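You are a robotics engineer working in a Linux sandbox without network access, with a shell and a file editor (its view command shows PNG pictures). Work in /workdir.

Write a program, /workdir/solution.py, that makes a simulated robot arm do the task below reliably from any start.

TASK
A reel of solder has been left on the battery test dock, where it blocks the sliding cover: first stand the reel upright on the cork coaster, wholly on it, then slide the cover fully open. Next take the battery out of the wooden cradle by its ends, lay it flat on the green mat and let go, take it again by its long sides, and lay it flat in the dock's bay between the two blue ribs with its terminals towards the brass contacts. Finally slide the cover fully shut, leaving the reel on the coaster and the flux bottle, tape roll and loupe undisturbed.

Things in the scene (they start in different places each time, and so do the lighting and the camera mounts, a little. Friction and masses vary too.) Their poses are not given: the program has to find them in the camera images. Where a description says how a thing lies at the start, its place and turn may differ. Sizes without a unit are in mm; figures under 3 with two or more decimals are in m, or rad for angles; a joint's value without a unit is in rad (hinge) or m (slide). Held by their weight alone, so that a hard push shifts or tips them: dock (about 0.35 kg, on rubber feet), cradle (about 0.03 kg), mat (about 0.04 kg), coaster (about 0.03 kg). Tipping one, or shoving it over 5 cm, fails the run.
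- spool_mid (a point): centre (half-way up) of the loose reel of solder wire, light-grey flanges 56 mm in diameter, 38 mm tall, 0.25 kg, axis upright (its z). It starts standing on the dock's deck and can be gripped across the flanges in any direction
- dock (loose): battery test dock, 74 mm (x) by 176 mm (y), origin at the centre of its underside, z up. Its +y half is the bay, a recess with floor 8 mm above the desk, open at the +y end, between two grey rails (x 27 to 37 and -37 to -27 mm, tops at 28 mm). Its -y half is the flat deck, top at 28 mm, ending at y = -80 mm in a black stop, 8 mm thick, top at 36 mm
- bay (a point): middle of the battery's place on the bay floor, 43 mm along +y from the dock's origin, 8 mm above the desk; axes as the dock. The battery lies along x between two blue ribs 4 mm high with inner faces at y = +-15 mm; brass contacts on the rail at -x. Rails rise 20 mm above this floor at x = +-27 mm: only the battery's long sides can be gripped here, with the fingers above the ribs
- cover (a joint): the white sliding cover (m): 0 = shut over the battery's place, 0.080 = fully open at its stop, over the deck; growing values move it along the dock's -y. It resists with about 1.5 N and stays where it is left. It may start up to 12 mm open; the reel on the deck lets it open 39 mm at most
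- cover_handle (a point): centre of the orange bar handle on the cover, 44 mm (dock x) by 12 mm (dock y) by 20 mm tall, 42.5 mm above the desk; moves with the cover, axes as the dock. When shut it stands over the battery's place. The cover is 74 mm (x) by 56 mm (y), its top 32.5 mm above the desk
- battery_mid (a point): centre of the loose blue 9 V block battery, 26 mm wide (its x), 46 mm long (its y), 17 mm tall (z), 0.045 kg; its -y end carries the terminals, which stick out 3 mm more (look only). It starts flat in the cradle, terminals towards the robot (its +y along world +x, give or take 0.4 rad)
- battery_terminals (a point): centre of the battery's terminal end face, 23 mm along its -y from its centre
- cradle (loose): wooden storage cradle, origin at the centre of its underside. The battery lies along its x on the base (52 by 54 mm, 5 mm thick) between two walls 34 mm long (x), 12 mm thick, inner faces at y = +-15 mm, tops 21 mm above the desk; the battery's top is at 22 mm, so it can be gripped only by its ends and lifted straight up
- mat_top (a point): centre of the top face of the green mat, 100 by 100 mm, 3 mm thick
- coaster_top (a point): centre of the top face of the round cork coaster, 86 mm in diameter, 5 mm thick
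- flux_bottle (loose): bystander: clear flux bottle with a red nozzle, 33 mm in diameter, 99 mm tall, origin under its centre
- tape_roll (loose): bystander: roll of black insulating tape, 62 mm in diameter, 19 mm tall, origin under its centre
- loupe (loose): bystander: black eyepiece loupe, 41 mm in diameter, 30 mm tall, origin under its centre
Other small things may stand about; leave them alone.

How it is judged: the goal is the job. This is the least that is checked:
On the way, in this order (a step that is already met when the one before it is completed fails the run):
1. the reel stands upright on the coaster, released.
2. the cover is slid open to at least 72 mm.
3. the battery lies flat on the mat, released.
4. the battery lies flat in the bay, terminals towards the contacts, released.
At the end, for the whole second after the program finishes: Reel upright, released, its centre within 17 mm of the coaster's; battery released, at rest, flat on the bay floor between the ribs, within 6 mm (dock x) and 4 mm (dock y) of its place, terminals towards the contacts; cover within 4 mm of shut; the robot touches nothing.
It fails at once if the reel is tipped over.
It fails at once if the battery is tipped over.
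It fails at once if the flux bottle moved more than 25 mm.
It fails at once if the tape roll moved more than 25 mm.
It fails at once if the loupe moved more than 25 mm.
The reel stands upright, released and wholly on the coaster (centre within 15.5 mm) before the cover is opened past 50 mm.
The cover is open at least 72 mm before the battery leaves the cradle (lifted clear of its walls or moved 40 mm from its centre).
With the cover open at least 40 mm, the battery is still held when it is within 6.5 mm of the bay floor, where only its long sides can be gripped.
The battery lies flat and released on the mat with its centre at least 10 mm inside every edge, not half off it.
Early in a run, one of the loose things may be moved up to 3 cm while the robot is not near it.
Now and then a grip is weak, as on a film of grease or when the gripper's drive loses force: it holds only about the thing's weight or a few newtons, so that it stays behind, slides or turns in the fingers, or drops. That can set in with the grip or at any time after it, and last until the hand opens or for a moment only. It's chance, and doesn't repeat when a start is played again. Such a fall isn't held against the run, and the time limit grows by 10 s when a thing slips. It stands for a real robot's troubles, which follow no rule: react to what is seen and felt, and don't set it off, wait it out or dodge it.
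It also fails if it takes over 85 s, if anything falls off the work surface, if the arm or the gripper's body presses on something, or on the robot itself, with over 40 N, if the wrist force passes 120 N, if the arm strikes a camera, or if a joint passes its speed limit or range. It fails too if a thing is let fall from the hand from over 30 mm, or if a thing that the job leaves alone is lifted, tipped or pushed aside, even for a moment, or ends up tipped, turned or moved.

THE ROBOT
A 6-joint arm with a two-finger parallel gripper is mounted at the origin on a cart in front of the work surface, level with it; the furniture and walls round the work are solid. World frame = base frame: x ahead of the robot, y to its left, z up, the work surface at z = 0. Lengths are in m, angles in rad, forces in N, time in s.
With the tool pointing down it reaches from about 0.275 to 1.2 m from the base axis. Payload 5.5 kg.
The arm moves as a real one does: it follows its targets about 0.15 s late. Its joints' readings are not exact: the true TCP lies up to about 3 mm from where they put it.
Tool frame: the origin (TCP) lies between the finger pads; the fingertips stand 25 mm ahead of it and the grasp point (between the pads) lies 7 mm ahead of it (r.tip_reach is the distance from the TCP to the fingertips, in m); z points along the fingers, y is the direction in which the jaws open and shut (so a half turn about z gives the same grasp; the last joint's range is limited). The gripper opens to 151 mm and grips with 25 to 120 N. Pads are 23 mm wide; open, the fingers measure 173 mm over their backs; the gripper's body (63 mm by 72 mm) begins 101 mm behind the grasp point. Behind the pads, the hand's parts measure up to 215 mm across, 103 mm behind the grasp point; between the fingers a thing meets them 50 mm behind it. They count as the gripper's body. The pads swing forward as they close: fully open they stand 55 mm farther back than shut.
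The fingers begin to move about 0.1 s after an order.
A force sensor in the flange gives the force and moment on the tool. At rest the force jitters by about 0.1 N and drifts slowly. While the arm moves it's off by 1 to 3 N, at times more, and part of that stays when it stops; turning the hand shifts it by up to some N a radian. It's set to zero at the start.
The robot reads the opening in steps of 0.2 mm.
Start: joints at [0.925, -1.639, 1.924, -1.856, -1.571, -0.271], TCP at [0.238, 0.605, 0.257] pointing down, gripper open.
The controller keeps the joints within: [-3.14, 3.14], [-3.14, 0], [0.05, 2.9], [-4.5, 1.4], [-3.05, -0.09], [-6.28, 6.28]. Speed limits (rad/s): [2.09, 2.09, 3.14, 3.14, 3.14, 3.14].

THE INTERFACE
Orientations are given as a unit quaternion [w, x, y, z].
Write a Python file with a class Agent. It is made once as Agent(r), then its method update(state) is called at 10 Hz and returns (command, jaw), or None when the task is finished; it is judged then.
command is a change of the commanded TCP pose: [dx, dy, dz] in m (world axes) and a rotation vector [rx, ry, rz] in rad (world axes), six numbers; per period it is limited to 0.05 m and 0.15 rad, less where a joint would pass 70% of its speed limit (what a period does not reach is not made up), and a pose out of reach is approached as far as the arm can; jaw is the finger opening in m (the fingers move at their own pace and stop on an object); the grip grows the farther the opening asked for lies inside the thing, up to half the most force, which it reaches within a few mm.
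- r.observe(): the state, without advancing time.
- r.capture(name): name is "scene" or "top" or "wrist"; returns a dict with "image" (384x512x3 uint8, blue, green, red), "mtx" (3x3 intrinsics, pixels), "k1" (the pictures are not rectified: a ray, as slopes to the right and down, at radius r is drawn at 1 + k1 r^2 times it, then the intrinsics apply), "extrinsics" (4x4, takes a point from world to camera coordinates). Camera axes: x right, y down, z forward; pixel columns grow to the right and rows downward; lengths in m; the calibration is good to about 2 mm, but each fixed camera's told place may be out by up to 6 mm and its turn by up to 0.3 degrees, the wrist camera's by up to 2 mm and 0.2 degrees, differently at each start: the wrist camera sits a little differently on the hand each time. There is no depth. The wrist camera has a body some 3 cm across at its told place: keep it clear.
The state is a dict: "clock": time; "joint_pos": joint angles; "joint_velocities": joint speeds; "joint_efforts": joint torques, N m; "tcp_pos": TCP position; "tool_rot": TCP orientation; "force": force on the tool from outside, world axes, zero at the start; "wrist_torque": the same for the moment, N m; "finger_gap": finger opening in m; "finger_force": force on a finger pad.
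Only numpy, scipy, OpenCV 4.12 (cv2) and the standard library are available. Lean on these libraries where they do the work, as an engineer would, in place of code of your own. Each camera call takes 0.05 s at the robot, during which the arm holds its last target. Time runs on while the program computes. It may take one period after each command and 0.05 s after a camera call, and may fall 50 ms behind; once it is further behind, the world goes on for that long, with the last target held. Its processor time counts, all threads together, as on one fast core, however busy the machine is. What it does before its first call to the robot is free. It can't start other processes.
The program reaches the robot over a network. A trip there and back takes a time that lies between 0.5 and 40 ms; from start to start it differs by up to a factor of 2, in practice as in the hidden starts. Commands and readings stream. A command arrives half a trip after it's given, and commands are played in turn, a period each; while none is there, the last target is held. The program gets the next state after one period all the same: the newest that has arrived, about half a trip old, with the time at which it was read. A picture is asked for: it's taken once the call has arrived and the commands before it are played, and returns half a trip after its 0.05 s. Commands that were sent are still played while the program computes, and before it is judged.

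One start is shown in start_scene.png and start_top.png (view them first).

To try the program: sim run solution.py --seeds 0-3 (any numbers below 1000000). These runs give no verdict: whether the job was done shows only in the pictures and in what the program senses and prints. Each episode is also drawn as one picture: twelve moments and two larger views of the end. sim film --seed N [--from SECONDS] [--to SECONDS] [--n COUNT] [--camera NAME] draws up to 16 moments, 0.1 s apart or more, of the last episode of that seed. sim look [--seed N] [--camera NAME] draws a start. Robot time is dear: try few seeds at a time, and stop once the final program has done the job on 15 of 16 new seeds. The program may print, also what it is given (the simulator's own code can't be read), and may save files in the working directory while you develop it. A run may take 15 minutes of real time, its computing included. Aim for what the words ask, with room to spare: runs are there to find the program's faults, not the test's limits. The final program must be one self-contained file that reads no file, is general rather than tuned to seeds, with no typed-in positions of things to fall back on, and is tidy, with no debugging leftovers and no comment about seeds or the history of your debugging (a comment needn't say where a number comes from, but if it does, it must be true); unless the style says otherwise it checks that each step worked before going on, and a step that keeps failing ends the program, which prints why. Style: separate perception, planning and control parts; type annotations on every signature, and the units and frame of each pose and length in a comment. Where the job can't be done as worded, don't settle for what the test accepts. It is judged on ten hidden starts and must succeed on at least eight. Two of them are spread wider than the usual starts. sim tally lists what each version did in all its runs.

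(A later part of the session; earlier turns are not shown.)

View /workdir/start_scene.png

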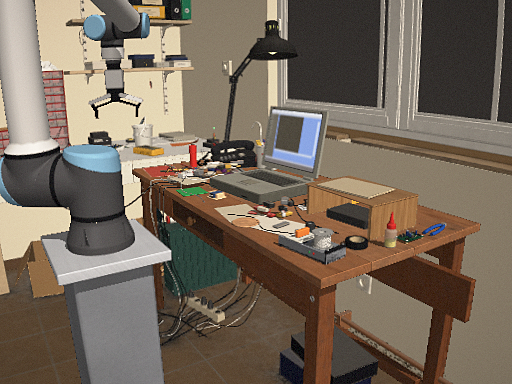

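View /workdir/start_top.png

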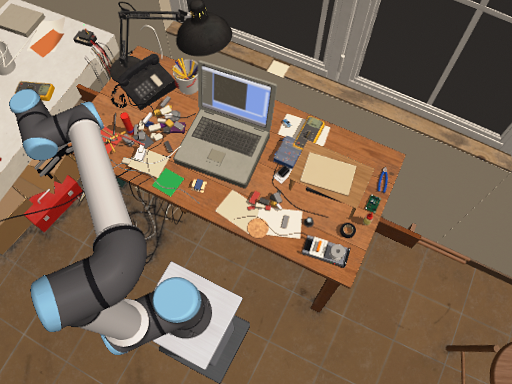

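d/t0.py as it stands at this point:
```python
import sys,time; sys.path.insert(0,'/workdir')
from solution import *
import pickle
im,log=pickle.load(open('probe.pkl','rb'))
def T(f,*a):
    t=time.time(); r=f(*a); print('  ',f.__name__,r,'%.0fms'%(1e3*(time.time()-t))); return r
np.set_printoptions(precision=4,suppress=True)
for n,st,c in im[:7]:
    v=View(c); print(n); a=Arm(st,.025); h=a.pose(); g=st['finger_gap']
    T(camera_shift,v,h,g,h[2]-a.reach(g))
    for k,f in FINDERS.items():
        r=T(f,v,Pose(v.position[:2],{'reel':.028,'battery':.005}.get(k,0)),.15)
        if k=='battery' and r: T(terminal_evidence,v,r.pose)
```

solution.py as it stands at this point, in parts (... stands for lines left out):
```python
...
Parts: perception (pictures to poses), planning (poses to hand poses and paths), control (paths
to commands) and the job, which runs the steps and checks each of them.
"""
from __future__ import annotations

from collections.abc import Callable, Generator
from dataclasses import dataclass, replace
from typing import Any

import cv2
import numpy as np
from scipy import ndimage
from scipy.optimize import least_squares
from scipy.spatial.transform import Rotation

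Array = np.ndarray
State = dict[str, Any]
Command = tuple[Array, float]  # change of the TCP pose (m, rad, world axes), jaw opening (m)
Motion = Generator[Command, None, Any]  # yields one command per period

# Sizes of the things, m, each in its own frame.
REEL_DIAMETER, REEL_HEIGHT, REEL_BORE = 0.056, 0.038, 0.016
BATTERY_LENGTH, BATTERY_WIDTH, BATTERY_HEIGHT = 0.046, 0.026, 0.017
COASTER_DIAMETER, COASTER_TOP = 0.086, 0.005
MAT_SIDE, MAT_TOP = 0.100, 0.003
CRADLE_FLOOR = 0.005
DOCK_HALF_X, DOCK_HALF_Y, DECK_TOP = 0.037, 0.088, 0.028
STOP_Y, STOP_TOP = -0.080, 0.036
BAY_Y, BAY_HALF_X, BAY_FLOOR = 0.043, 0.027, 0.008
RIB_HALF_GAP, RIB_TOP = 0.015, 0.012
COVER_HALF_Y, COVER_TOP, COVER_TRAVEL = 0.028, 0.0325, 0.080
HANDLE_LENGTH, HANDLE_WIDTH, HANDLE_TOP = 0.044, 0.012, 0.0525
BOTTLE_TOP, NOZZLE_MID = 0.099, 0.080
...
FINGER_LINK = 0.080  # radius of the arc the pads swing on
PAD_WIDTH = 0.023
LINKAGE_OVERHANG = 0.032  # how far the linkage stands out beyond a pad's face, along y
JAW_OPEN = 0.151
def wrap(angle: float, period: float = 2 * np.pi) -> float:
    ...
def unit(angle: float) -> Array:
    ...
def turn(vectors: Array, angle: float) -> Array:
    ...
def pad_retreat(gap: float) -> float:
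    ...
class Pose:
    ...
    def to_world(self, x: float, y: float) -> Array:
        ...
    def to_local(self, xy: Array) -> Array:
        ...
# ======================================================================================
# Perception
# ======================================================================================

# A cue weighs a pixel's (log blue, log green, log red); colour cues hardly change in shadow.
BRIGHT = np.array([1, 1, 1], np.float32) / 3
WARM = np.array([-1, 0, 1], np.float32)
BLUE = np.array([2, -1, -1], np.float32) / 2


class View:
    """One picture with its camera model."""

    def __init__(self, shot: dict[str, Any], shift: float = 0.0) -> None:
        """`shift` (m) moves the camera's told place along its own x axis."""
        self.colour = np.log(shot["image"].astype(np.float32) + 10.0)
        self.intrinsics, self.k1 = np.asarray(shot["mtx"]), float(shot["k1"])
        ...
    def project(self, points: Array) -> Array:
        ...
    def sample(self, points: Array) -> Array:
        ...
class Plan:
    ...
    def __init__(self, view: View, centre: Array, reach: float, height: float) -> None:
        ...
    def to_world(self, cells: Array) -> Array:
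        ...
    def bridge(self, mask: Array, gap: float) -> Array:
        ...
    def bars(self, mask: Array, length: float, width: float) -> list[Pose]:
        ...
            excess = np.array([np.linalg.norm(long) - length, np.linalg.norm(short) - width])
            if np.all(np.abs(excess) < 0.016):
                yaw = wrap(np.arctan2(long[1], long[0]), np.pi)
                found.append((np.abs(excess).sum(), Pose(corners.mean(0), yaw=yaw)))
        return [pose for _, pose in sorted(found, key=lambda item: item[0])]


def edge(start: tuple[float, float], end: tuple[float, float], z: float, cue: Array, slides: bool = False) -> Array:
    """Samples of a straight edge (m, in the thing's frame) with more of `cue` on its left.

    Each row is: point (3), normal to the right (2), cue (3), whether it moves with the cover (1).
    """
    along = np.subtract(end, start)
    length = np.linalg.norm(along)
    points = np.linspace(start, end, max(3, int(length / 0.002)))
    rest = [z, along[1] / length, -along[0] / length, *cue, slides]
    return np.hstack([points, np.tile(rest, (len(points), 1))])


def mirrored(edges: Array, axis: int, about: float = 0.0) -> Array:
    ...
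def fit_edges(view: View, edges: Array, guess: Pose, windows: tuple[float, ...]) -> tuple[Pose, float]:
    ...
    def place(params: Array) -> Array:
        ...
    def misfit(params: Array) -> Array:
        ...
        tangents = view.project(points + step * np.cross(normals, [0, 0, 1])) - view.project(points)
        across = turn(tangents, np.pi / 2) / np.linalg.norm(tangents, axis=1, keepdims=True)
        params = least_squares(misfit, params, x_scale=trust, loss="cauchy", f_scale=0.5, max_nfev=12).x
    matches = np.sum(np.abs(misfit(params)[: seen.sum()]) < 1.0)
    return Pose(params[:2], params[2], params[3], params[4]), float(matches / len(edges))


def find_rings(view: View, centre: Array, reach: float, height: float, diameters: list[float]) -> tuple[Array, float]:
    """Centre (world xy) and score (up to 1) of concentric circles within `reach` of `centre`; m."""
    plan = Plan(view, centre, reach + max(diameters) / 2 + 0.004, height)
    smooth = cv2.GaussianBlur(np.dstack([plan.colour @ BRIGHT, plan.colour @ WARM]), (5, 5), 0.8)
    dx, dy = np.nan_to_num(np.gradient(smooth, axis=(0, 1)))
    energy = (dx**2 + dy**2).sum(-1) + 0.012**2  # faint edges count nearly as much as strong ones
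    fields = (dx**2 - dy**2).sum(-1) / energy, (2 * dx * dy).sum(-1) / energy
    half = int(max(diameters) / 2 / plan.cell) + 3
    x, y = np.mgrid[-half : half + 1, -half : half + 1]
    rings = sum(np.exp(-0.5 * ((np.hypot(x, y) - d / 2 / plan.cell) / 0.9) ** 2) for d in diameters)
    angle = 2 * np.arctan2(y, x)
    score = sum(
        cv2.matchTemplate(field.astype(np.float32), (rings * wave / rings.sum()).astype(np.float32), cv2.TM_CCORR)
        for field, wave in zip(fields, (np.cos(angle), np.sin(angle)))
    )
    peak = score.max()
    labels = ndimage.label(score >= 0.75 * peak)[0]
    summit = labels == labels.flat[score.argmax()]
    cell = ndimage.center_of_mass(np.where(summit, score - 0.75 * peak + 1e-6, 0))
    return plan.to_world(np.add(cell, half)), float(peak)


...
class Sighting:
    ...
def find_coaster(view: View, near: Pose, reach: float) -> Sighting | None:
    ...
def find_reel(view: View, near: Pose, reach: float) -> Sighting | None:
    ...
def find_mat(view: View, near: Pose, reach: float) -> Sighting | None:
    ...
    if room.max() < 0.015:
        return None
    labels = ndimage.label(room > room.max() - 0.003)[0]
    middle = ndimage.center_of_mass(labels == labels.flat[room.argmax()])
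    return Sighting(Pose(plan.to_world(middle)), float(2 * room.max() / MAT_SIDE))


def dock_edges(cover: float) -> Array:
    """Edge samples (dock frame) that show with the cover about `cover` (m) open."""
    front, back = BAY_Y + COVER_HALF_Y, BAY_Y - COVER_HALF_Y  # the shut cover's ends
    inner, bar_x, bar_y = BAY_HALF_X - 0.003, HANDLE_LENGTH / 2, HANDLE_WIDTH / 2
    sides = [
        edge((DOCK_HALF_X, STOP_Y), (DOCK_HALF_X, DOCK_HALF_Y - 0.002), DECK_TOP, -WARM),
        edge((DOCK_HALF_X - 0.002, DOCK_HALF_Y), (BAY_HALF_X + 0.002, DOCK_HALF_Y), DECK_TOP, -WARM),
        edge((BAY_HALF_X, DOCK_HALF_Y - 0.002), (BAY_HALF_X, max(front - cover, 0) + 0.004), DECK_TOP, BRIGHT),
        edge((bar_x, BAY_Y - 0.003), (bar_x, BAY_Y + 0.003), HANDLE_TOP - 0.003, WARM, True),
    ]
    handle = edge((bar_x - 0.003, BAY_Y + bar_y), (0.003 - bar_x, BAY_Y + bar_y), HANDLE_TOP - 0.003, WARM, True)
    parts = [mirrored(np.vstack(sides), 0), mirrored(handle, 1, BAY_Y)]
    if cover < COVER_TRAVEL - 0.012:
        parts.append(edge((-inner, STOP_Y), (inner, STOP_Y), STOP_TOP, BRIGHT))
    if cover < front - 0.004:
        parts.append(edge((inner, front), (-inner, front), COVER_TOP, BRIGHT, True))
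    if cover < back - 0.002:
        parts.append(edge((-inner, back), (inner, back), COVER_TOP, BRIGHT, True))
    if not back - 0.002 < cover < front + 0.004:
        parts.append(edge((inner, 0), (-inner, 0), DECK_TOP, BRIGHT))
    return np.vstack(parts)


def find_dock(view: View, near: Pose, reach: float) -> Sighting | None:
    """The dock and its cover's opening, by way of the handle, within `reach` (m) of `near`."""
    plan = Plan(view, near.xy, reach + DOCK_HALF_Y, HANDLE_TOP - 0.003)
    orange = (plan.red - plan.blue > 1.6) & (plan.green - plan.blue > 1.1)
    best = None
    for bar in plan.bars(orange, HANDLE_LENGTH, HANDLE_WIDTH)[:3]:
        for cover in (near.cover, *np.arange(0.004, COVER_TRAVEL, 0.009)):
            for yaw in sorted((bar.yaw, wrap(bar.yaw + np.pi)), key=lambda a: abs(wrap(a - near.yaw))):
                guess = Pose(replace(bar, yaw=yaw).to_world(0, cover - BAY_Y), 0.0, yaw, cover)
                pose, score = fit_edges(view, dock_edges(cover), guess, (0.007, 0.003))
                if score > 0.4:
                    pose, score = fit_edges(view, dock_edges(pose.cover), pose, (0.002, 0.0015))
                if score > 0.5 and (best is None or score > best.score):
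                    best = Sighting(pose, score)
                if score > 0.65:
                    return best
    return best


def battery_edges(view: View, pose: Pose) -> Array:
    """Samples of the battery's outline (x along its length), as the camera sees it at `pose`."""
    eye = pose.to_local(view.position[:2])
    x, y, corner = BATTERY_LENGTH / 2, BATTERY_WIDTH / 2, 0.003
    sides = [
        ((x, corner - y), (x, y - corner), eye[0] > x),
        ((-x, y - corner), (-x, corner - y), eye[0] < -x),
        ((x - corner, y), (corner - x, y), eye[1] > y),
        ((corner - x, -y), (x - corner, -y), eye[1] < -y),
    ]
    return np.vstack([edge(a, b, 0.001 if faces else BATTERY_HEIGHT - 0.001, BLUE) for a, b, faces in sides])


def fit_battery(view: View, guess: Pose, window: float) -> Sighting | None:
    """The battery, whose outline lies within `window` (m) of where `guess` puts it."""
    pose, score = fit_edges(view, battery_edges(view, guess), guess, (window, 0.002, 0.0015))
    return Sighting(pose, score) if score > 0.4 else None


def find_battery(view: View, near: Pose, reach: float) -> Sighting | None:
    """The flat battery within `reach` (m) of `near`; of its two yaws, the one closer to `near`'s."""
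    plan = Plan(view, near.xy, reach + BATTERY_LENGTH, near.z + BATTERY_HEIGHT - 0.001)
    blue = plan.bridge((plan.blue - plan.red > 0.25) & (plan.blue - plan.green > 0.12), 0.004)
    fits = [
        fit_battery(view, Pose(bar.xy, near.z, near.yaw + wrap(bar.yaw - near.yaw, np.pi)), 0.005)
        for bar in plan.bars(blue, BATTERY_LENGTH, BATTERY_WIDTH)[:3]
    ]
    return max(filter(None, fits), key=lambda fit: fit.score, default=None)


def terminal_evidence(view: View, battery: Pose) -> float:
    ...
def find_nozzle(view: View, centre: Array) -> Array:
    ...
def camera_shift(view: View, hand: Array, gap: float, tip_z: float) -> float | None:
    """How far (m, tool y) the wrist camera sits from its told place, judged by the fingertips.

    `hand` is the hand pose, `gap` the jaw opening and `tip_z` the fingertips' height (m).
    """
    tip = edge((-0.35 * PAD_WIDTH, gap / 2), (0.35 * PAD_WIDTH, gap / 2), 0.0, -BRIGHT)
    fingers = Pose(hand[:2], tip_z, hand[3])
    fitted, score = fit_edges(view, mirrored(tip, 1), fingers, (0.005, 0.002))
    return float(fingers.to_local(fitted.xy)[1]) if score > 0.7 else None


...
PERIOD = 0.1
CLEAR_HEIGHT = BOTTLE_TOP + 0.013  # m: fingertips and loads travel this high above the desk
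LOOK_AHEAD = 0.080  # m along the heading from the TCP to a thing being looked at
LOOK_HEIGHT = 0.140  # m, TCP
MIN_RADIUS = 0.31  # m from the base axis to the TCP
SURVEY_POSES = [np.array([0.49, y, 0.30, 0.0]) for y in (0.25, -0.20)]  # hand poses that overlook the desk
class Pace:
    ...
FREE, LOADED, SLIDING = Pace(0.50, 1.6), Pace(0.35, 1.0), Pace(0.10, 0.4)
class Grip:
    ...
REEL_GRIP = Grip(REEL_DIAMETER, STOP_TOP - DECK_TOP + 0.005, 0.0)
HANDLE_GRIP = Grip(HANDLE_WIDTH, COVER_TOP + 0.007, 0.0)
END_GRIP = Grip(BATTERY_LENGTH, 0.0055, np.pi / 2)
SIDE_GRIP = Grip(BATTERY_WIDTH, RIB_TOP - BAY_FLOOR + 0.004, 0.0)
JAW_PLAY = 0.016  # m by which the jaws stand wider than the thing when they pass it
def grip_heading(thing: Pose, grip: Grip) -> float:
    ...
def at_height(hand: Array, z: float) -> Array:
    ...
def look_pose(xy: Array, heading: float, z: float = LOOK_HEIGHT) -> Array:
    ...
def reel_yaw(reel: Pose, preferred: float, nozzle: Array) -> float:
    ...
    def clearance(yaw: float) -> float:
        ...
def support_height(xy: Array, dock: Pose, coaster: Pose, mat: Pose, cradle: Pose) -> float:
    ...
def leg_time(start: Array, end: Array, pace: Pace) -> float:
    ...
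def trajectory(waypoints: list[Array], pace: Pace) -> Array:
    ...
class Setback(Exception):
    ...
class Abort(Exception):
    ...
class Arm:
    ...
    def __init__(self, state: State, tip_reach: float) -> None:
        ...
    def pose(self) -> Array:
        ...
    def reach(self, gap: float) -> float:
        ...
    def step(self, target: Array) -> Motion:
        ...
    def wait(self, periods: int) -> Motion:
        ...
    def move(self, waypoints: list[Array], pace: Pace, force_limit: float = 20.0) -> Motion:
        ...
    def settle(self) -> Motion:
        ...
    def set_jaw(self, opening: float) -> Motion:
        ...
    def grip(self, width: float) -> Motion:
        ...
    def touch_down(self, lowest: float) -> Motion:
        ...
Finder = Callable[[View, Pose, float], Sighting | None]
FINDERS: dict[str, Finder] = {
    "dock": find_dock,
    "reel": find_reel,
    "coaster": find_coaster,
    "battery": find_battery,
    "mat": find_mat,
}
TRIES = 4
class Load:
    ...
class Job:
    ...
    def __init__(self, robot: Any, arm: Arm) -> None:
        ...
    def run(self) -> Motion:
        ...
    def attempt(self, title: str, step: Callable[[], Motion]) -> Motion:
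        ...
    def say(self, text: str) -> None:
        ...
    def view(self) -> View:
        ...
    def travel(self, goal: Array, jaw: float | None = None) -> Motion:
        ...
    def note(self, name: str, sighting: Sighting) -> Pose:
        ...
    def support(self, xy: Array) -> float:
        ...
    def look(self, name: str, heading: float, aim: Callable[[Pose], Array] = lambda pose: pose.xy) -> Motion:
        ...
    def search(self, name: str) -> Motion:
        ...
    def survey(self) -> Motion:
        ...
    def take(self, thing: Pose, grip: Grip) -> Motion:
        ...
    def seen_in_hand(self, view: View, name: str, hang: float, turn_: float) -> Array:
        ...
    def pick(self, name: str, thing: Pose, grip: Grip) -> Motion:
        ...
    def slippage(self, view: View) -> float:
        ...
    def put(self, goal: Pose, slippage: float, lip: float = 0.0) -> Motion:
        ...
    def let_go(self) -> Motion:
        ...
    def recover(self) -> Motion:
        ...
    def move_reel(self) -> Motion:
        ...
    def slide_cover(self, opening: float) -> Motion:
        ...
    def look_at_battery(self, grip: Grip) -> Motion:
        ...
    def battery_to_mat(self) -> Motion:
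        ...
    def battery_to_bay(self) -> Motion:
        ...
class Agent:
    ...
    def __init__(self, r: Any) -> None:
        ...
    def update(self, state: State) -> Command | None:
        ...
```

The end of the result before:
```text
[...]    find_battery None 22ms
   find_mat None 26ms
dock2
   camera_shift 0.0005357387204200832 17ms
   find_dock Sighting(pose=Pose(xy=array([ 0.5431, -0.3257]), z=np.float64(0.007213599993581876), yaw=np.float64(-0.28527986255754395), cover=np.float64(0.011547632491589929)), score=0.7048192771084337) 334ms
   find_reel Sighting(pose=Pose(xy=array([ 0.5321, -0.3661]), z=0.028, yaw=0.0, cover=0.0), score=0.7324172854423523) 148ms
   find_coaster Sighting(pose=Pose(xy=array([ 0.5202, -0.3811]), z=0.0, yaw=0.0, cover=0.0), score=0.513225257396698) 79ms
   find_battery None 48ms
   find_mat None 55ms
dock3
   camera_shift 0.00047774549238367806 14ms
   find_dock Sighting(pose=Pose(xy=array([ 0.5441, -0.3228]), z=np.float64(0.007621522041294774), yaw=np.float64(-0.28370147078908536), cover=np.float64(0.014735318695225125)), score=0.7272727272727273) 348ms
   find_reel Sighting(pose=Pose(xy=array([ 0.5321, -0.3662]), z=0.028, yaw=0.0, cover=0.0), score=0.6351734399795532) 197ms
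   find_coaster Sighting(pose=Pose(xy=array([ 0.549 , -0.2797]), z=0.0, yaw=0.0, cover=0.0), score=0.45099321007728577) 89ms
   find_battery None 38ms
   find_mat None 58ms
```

```bash
cd /workdir/d; cat > dr.py <<'E'
import sys,time; sys.path.insert(0,'/workdir')
from solution import *
import pickle
np.set_printoptions(precision=4,suppress=True)
def draw(c,v,edges,p,S=4,img=None):
    I=cv2.resize(c['image'],None,fx=S,fy=S,interpolation=cv2.INTER_CUBIC) if img is None else img
    flat=edges[:,:2]-np.outer(edges[:,8],[0,p.cover]); P=np.column_stack([turn(flat,p.yaw)+p.xy,edges[:,2]+p.z])
    U=(v.project(P)+.5)*S-.5
    for u in U: cv2.circle(I,tuple(np.round(u).astype(int)),1,(255,0,255),-1)
    return I,U
def crop(I,U,w=760,h=500):
    c=(U.min(0)+U.max(0))/2; return cv2.getRectSubPix(I,(w,h),(float(round(c[0]))+.5,float(round(c[1]))+.5))
E
cat > t1.py <<'E'
from dr import *
im,log=pickle.load(open('probe.pkl','rb'))
O=[]
for n,st,c in (im[4],im[5]):
    v=View(c); r=find_dock(v,Pose(v.position[:2]),.15); O.append(crop(*draw(c,v,dock_edges(r.pose.cover),r.pose,3)))
    pl=Plan(v,v.position[:2],.2,.05); print(pl.bars((pl.red - pl.blue > 1.6) & (pl.green - pl.blue > 1.1),.044,.012))
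    print(fit_edges(v,dock_edges(0),Pose(np.array([.543,-.328]),0,-.284,0.0),(.007,.003,.002)))
for n,st,c in (im[1],im[2]):
    v=View(c); a=Arm(st,.025); h=a.pose(); gap=st['finger_gap']
    tip = mirrored(edge((-0.35 * PAD_WIDTH, gap / 2), (0.35 * PAD_WIDTH, gap / 2), 0.0, -BRIGHT),1); f=Pose(h[:2],h[2]-a.reach(gap),h[3])
    print(fit_edges(v,tip,f,(.005,.002)),f); I,U=draw(c,v,tip,f,2); O.append(crop(I,U))
    pl=Plan(v,v.position[:2],.2,.05); print(pl.bars((pl.red - pl.blue > 1.6) & (pl.green - pl.blue > 1.1),.044,.012))
cv2.imwrite('m.png',np.vstack([np.hstack(O[:2]),np.hstack(O[2:])]))
E
OMP_NUM_THREADS=1 python3 t1.py
```

View /workdir/d/m.png

```text
[Pose(xy=array([ 0.5501, -0.2942]), z=0.0, yaw=-0.2782997054844216, cover=0.0)]
(Pose(xy=array([ 0.5412, -0.3256]), z=np.float64(0.0032926199649565414), yaw=np.float64(-0.2847103218434141), cover=np.float64(-0.0008238880440961993)), 0.634375)
[Pose(xy=array([ 0.5505, -0.2946]), z=0.0, yaw=-0.2898467924436954, cover=0.0)]
(Pose(xy=array([ 0.5432, -0.3256]), z=np.float64(0.008125828002995559), yaw=np.float64(-0.2853847801423161), cover=np.float64(-9.766373110462478e-06)), 0.509375)
(Pose(xy=array([0.47  , 0.0701]), z=np.float64(0.11707256147447245), yaw=np.float64(1.5706911585289276), cover=0.0), 0.0) Pose(xy=array([0.47  , 0.0701]), z=np.float64(0.11707256147447245), yaw=np.float64(1.5706911585289276), cover=0.0)
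[]
(Pose(xy=array([0.4  , 0.135]), z=np.float64(0.11702708165068684), yaw=np.float64(0.00022300704717211547), cover=0.0), 0.0) Pose(xy=array([0.4  , 0.135]), z=np.float64(0.11702708165068684), yaw=np.float64(0.00022300704717211547), cover=0.0)
[]
```

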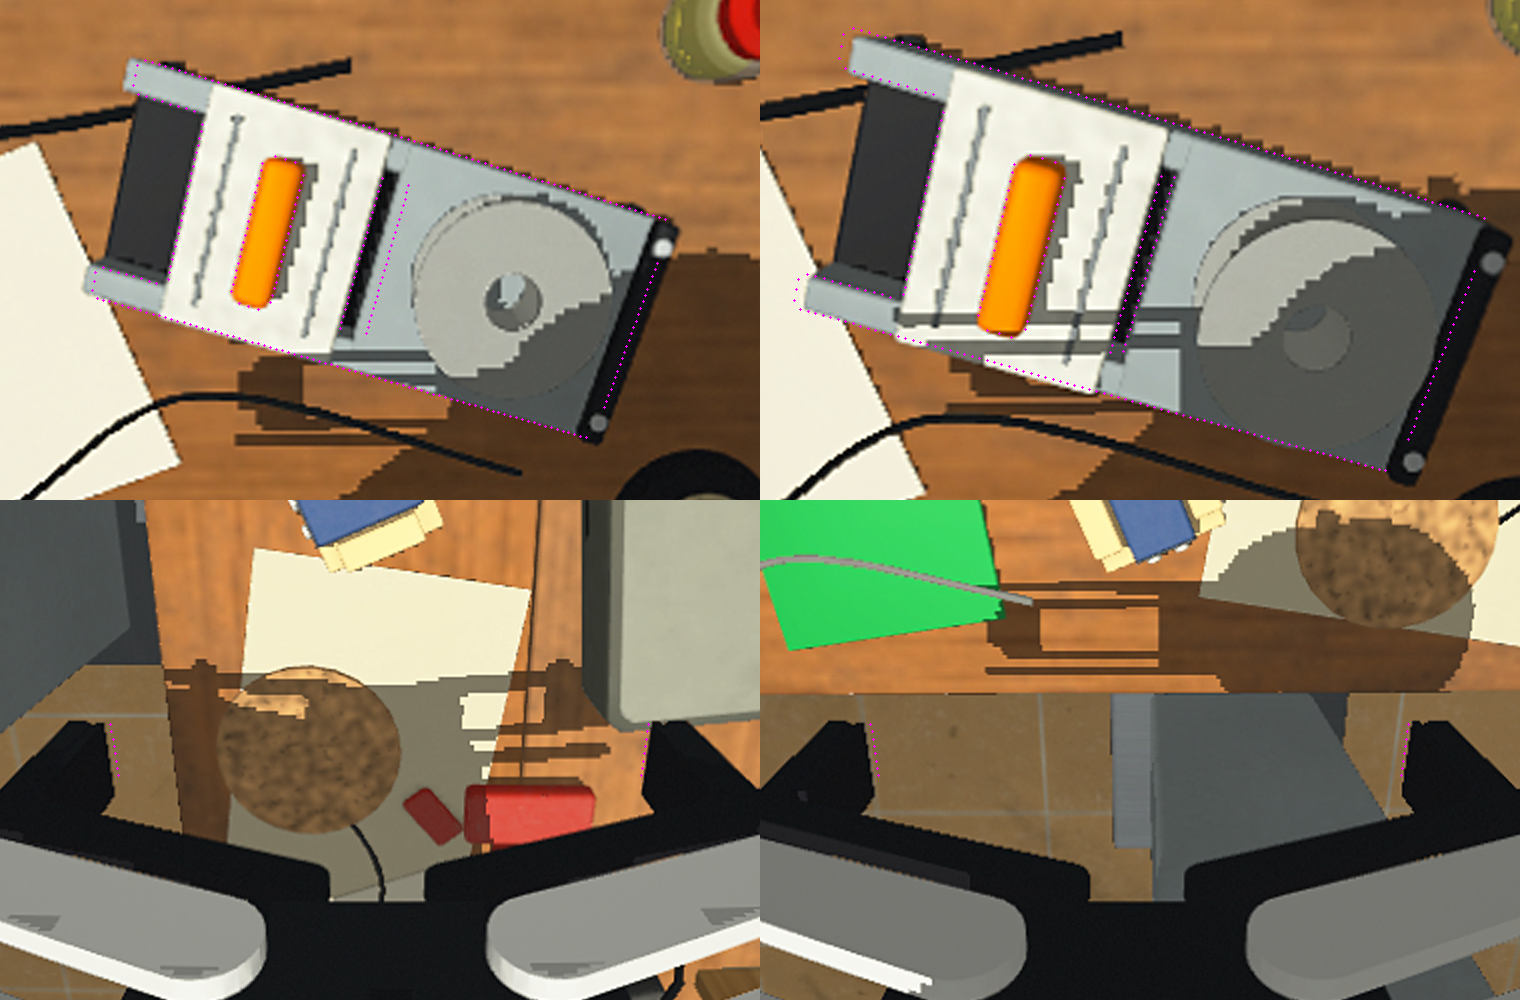

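```bash
cd /workdir; cat > d/ed1.py <<'E'
import re
s=open('solution.py').read()
a=s.index('def edge(start'); b=s.index('def find_rings')
s=s[:a]+'''def edge(start: Point, end: Point, z: float, cue: Array, wall: float = 0.0, slides: bool = False) -> Array:
    """Samples of a straight edge (m, in the thing's frame) that has more of `cue` on its left.

    `wall` (m) is the height of a like-coloured side below it; `slides` marks parts of the cover.
    Each row is: point (3), normal to the right (2), cue (3), wall, slides.
    """
    along = np.subtract(end, start)
    length = np.linalg.norm(along)
    points = np.linspace(start, end, max(3, int(length / 0.002)))
    rest = [z, along[1] / length, -along[0] / length, *cue, wall, slides]
    return np.hstack([points, np.tile(rest, (len(points), 1))])


def mirrored(edges: Array, axis: int, about: float = 0.0) -> Array:
    """The edge samples and their mirror image across x (axis 0) or y (axis 1) = `about` (m)."""
    image = edges.copy()
    image[:, axis] = 2 * about - image[:, axis]
    image[:, 3 + axis] *= -1
    return np.vstack([edges, image])


def outline(view: View, edges: Array, pose: Pose) -> tuple[Array, Array]:
    """World points (m) and normals of a thing's edges; a wall that faces the camera ends at its foot."""
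    xy = pose.xy + turn(edges[:, :2] - np.outer(edges[:, 9], [0, pose.cover]), pose.yaw)
    normals = turn(edges[:, 3:5], pose.yaw)
    facing = ((view.position[:2] - xy) * normals).sum(1) > 0
    z = pose.z + edges[:, 2] - facing * edges[:, 8]
    return np.column_stack([xy, z]), np.column_stack([normals, np.zeros(len(edges))])


def cue_profiles(view: View, edges: Array, pose: Pose, offsets: Array) -> Array:
    """Each edge sample's cue at `offsets` (m) along its normal."""
    points, normals = outline(view, edges, pose)
    colours = view.sample(points[:, None] + offsets[:, None] * normals[:, None])
    return np.einsum("nsc,nc->ns", colours, edges[:, 5:8])


def edge_support(view: View, edges: Array, pose: Pose) -> float:
    """A quick measure (up to 1) of how well the picture shows the edges near `pose`."""
    inside, outside = cue_profiles(view, edges, pose, np.array([-0.002, 0.002])).T
    return float(np.tanh(np.nan_to_num(inside - outside) / 0.4).mean())


def fit_edges(
    view: View, edges: Array, guess: Pose, windows: tuple[float, ...], leeway: Array = LEEWAY
) -> tuple[Pose, float]:
    """Fit a thing's edges to the picture; returns its pose and the share of edges that match.

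    Each round seeks the edges within one of `windows` (m) of where the last round put them.
    """
    step, span = 0.00025, 6  # profile spacing (m), and samples across which contrast is taken

    def pose_at(params: Array) -> Pose:
        x, y, z, yaw, cover = params * leeway
        return Pose(guess.xy + turn([x, y], guess.yaw), guess.z + z, guess.yaw + yaw, guess.cover + cover)

    def misfit(params: Array) -> Array:
        pixels = view.project(outline(view, edges, pose_at(params))[0])
        return np.concatenate([((pixels - targets) * across).sum(1)[seen], params])

    params = np.zeros(5)
    for window in windows:
        half = round(window / step)
        level = cue_profiles(view, edges, pose_at(params), np.arange(-half - span // 2, half + span // 2 + 1) * step)
        contrast = ndimage.gaussian_filter1d(np.nan_to_num(level[:, :-span] - level[:, span:]), 1.2, axis=1)
        best = contrast.argmax(1)
        seen = (contrast.max(1) > 0.10) & (best > 0) & (best < 2 * half)
        if seen.sum() < 10:
            return guess, 0.0
        points, normals = outline(view, edges, pose_at(params))
        targets = view.project(points + ((best - half) * step)[:, None] * normals)
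        tangents = view.project(points + step * np.cross(normals, [0, 0, 1])) - view.project(points)
        across = turn(tangents, np.pi / 2) / np.linalg.norm(tangents, axis=1, keepdims=True)
        loss = "cauchy" if window == windows[-1] else "soft_l1"
        params = least_squares(misfit, params, loss=loss, f_scale=0.7, ftol=1e-3, max_nfev=20).x
    matches = np.sum(np.abs(misfit(params)[: seen.sum()]) < 1.0)
    return pose_at(params), float(matches / len(edges))


'''+s[b:]
a=s.index('def dock_edges'); b=s.index('def find_battery')
s=s[:a]+'''@cache
def dock_edges(cover: float) -> Array:
    """Edge samples (dock frame) that show with the cover about `cover` (m) open."""
    front, back = BAY_Y + COVER_HALF_Y, BAY_Y - COVER_HALF_Y  # the shut cover's ends
    inner, bar_x, bar_y = BAY_HALF_X - 0.003, HANDLE_LENGTH / 2, HANDLE_WIDTH / 2
    bar = (HANDLE_TOP - 0.002, WARM, HANDLE_TOP - COVER_TOP - 0.003, True)
    sides = [
        edge((DOCK_HALF_X, STOP_Y), (DOCK_HALF_X, DOCK_HALF_Y - 0.002), DECK_TOP, -WARM, DECK_TOP - 0.002),
        edge((DOCK_HALF_X - 0.002, DOCK_HALF_Y), (BAY_HALF_X + 0.002, DOCK_HALF_Y), DECK_TOP, -WARM),
        edge((BAY_HALF_X, DOCK_HALF_Y - 0.002), (BAY_HALF_X, max(front - cover, 0) + 0.004), DECK_TOP, BRIGHT),
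        edge((bar_x, BAY_Y - 0.003), (bar_x, BAY_Y + 0.003), *bar),
    ]
    handle = edge((bar_x - 0.003, BAY_Y + bar_y), (0.003 - bar_x, BAY_Y + bar_y), *bar)
    parts = [mirrored(np.vstack(sides), 0), mirrored(handle, 1, BAY_Y)]
    if cover < COVER_TRAVEL - 0.012:
        parts.append(edge((-inner, STOP_Y), (inner, STOP_Y), STOP_TOP, BRIGHT))
    if cover < front - 0.004:
        parts.append(edge((inner, front), (-inner, front), COVER_TOP, BRIGHT, slides=True))
    if cover < back - 0.002:
        parts.append(edge((-inner, back), (inner, back), COVER_TOP, BRIGHT, slides=True))
    if not back - 0.002 < cover < front + 0.004:
        parts.append(edge((inner, 0), (-inner, 0), DECK_TOP, BRIGHT))
    return np.vstack(parts)


def find_dock(view: View, near: Pose, reach: float) -> Sighting | None:
    """The dock and its cover's opening, by way of the handle, within `reach` (m) of `near`."""
    plan = Plan(view, near.xy, reach + DOCK_HALF_Y, (HANDLE_TOP + COVER_TOP) / 2)
    orange = (plan.red - plan.blue > 1.7) & (plan.green - plan.blue > 1.2)
    guesses = [
        Pose(replace(bar, yaw=yaw).to_world(0, cover - BAY_Y), 0.0, yaw, cover)
        for bar in plan.bars(orange, HANDLE_LENGTH, HANDLE_WIDTH)[:3]
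        for yaw in (bar.yaw, wrap(bar.yaw + np.pi))
        for cover in np.linspace(0, COVER_TRAVEL, 33)
    ]
    guesses.sort(key=lambda guess: -edge_support(view, dock_edges(guess.cover), guess))
    for guess in guesses[:4]:
        pose, score = fit_edges(view, dock_edges(guess.cover), guess, (0.005, 0.003, 0.002, 0.0015))
        if score > 0.55:
            return Sighting(pose, score)
    return None


@cache
def battery_edges() -> Array:
    """Samples of the battery's outline, with x along its length."""
    x, y, corner = BATTERY_LENGTH / 2, BATTERY_WIDTH / 2, 0.003
    body = (BATTERY_HEIGHT - 0.001, BLUE, BATTERY_HEIGHT - 0.002)
    ends = mirrored(edge((x, corner - y), (x, y - corner), *body), 0)
    return np.vstack([ends, mirrored(edge((x - corner, y), (corner - x, y), *body), 1)])


def fit_battery(view: View, guess: Pose, window: float) -> Sighting | None:
    """The battery, whose outline lies within `window` (m) of where `guess` puts it."""
    pose, score = fit_edges(view, battery_edges(), guess, (window, 0.002, 0.0015))
    return Sighting(pose, score) if score > 0.4 else None


'''+s[b:]
s=s.replace("from typing import Any","from functools import cache\nfrom typing import Any")
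s=s.replace("State = dict[str, Any]","Point = tuple[float, float]\nState = dict[str, Any]")
s=s.replace("BLUE = np.array([2, -1, -1], np.float32) / 2\n","""BLUE = np.array([2, -1, -1], np.float32) / 2
# A fit's departure from its guess that weighs as one pixel: x, y, z (m), yaw (rad), cover (m).
LEEWAY = np.array([0.02, 0.02, 0.003, 0.5, 0.02])
""")
s=s.replace("fingers, (0.005, 0.002))","fingers, (0.006, 0.003, 0.002), LEEWAY * [0, 1, 10, 0, 0])")
open('solution.py','w').write(s)
E
python3 d/ed1.py; cd d; sed -i 's/    flat=edges.*/    P=outline(v,edges,p)[0]/' dr.py;  OMP_NUM_THREADS=1 python3 t0.py | grep -v -e find_reel -e find_mat -e find_coas | sed 's/np.float64//g'
```

```text
mat
   camera_shift 0.0003563800743349592 76ms
   find_dock None 3042ms
   find_battery Sighting(pose=Pose(xy=array([0.4614, 0.1278]), z=(-0.0022203160173028674), yaw=(0.40107646026513255), cover=(0.0)), score=0.7068965517241379) 343ms
   terminal_evidence -0.24258124828338623 7ms
cradle
   camera_shift 0.0003838681234544815 14ms
   find_dock None 4829ms
   find_battery Sighting(pose=Pose(xy=array([0.4614, 0.1311]), z=(0.004645599530775924), yaw=(0.4015281258175082), cover=(0.0)), score=1.0) 97ms
   terminal_evidence 0.6330221425741911 1ms
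cradle2
   camera_shift 0.0004916794982224312 31ms
   find_dock None 2108ms
   find_battery Sighting(pose=Pose(xy=array([0.4604, 0.1336]), z=(0.005394807511969101), yaw=(0.40109678919537145), cover=(0.0)), score=1.0) 125ms
   terminal_evidence 0.6802681852132082 1ms
coaster
   camera_shift 0.00040405489625963003 32ms
   find_dock None 137ms
   find_battery Sighting(pose=Pose(xy=array([0.4605, 0.1355]), z=(0.0031702347510934974), yaw=(0.39540501498514474), cover=(0.0)), score=0.6724137931034483) 97ms
   terminal_evidence 0.5878797769546509 1ms
dock
   camera_shift 0.00044247016471828587 34ms
   find_dock Sighting(pose=Pose(xy=array([ 0.5413, -0.3254]), z=(0.0027799022791251), yaw=(-0.28499957195663367), cover=(0.010487671852723352)), score=0.8) 198ms
   find_battery None 37ms
dock2
   camera_shift 0.00047310477844803126 23ms
   find_dock Sighting(pose=Pose(xy=array([ 0.5412, -0.3252]), z=(0.001491622813609175), yaw=(-0.2867042662623326), cover=(0.010757843667595069)), score=0.7727272727272727) 813ms
   find_battery None 51ms
dock3
   camera_shift 0.0004657322168889874 21ms
   find_dock Sighting(pose=Pose(xy=array([ 0.5412, -0.3252]), z=(0.0012221714718119517), yaw=(-0.28545291755180213), cover=(0.010685573356309062)), score=0.7818181818181819) 174ms
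   find_battery None 64ms
```

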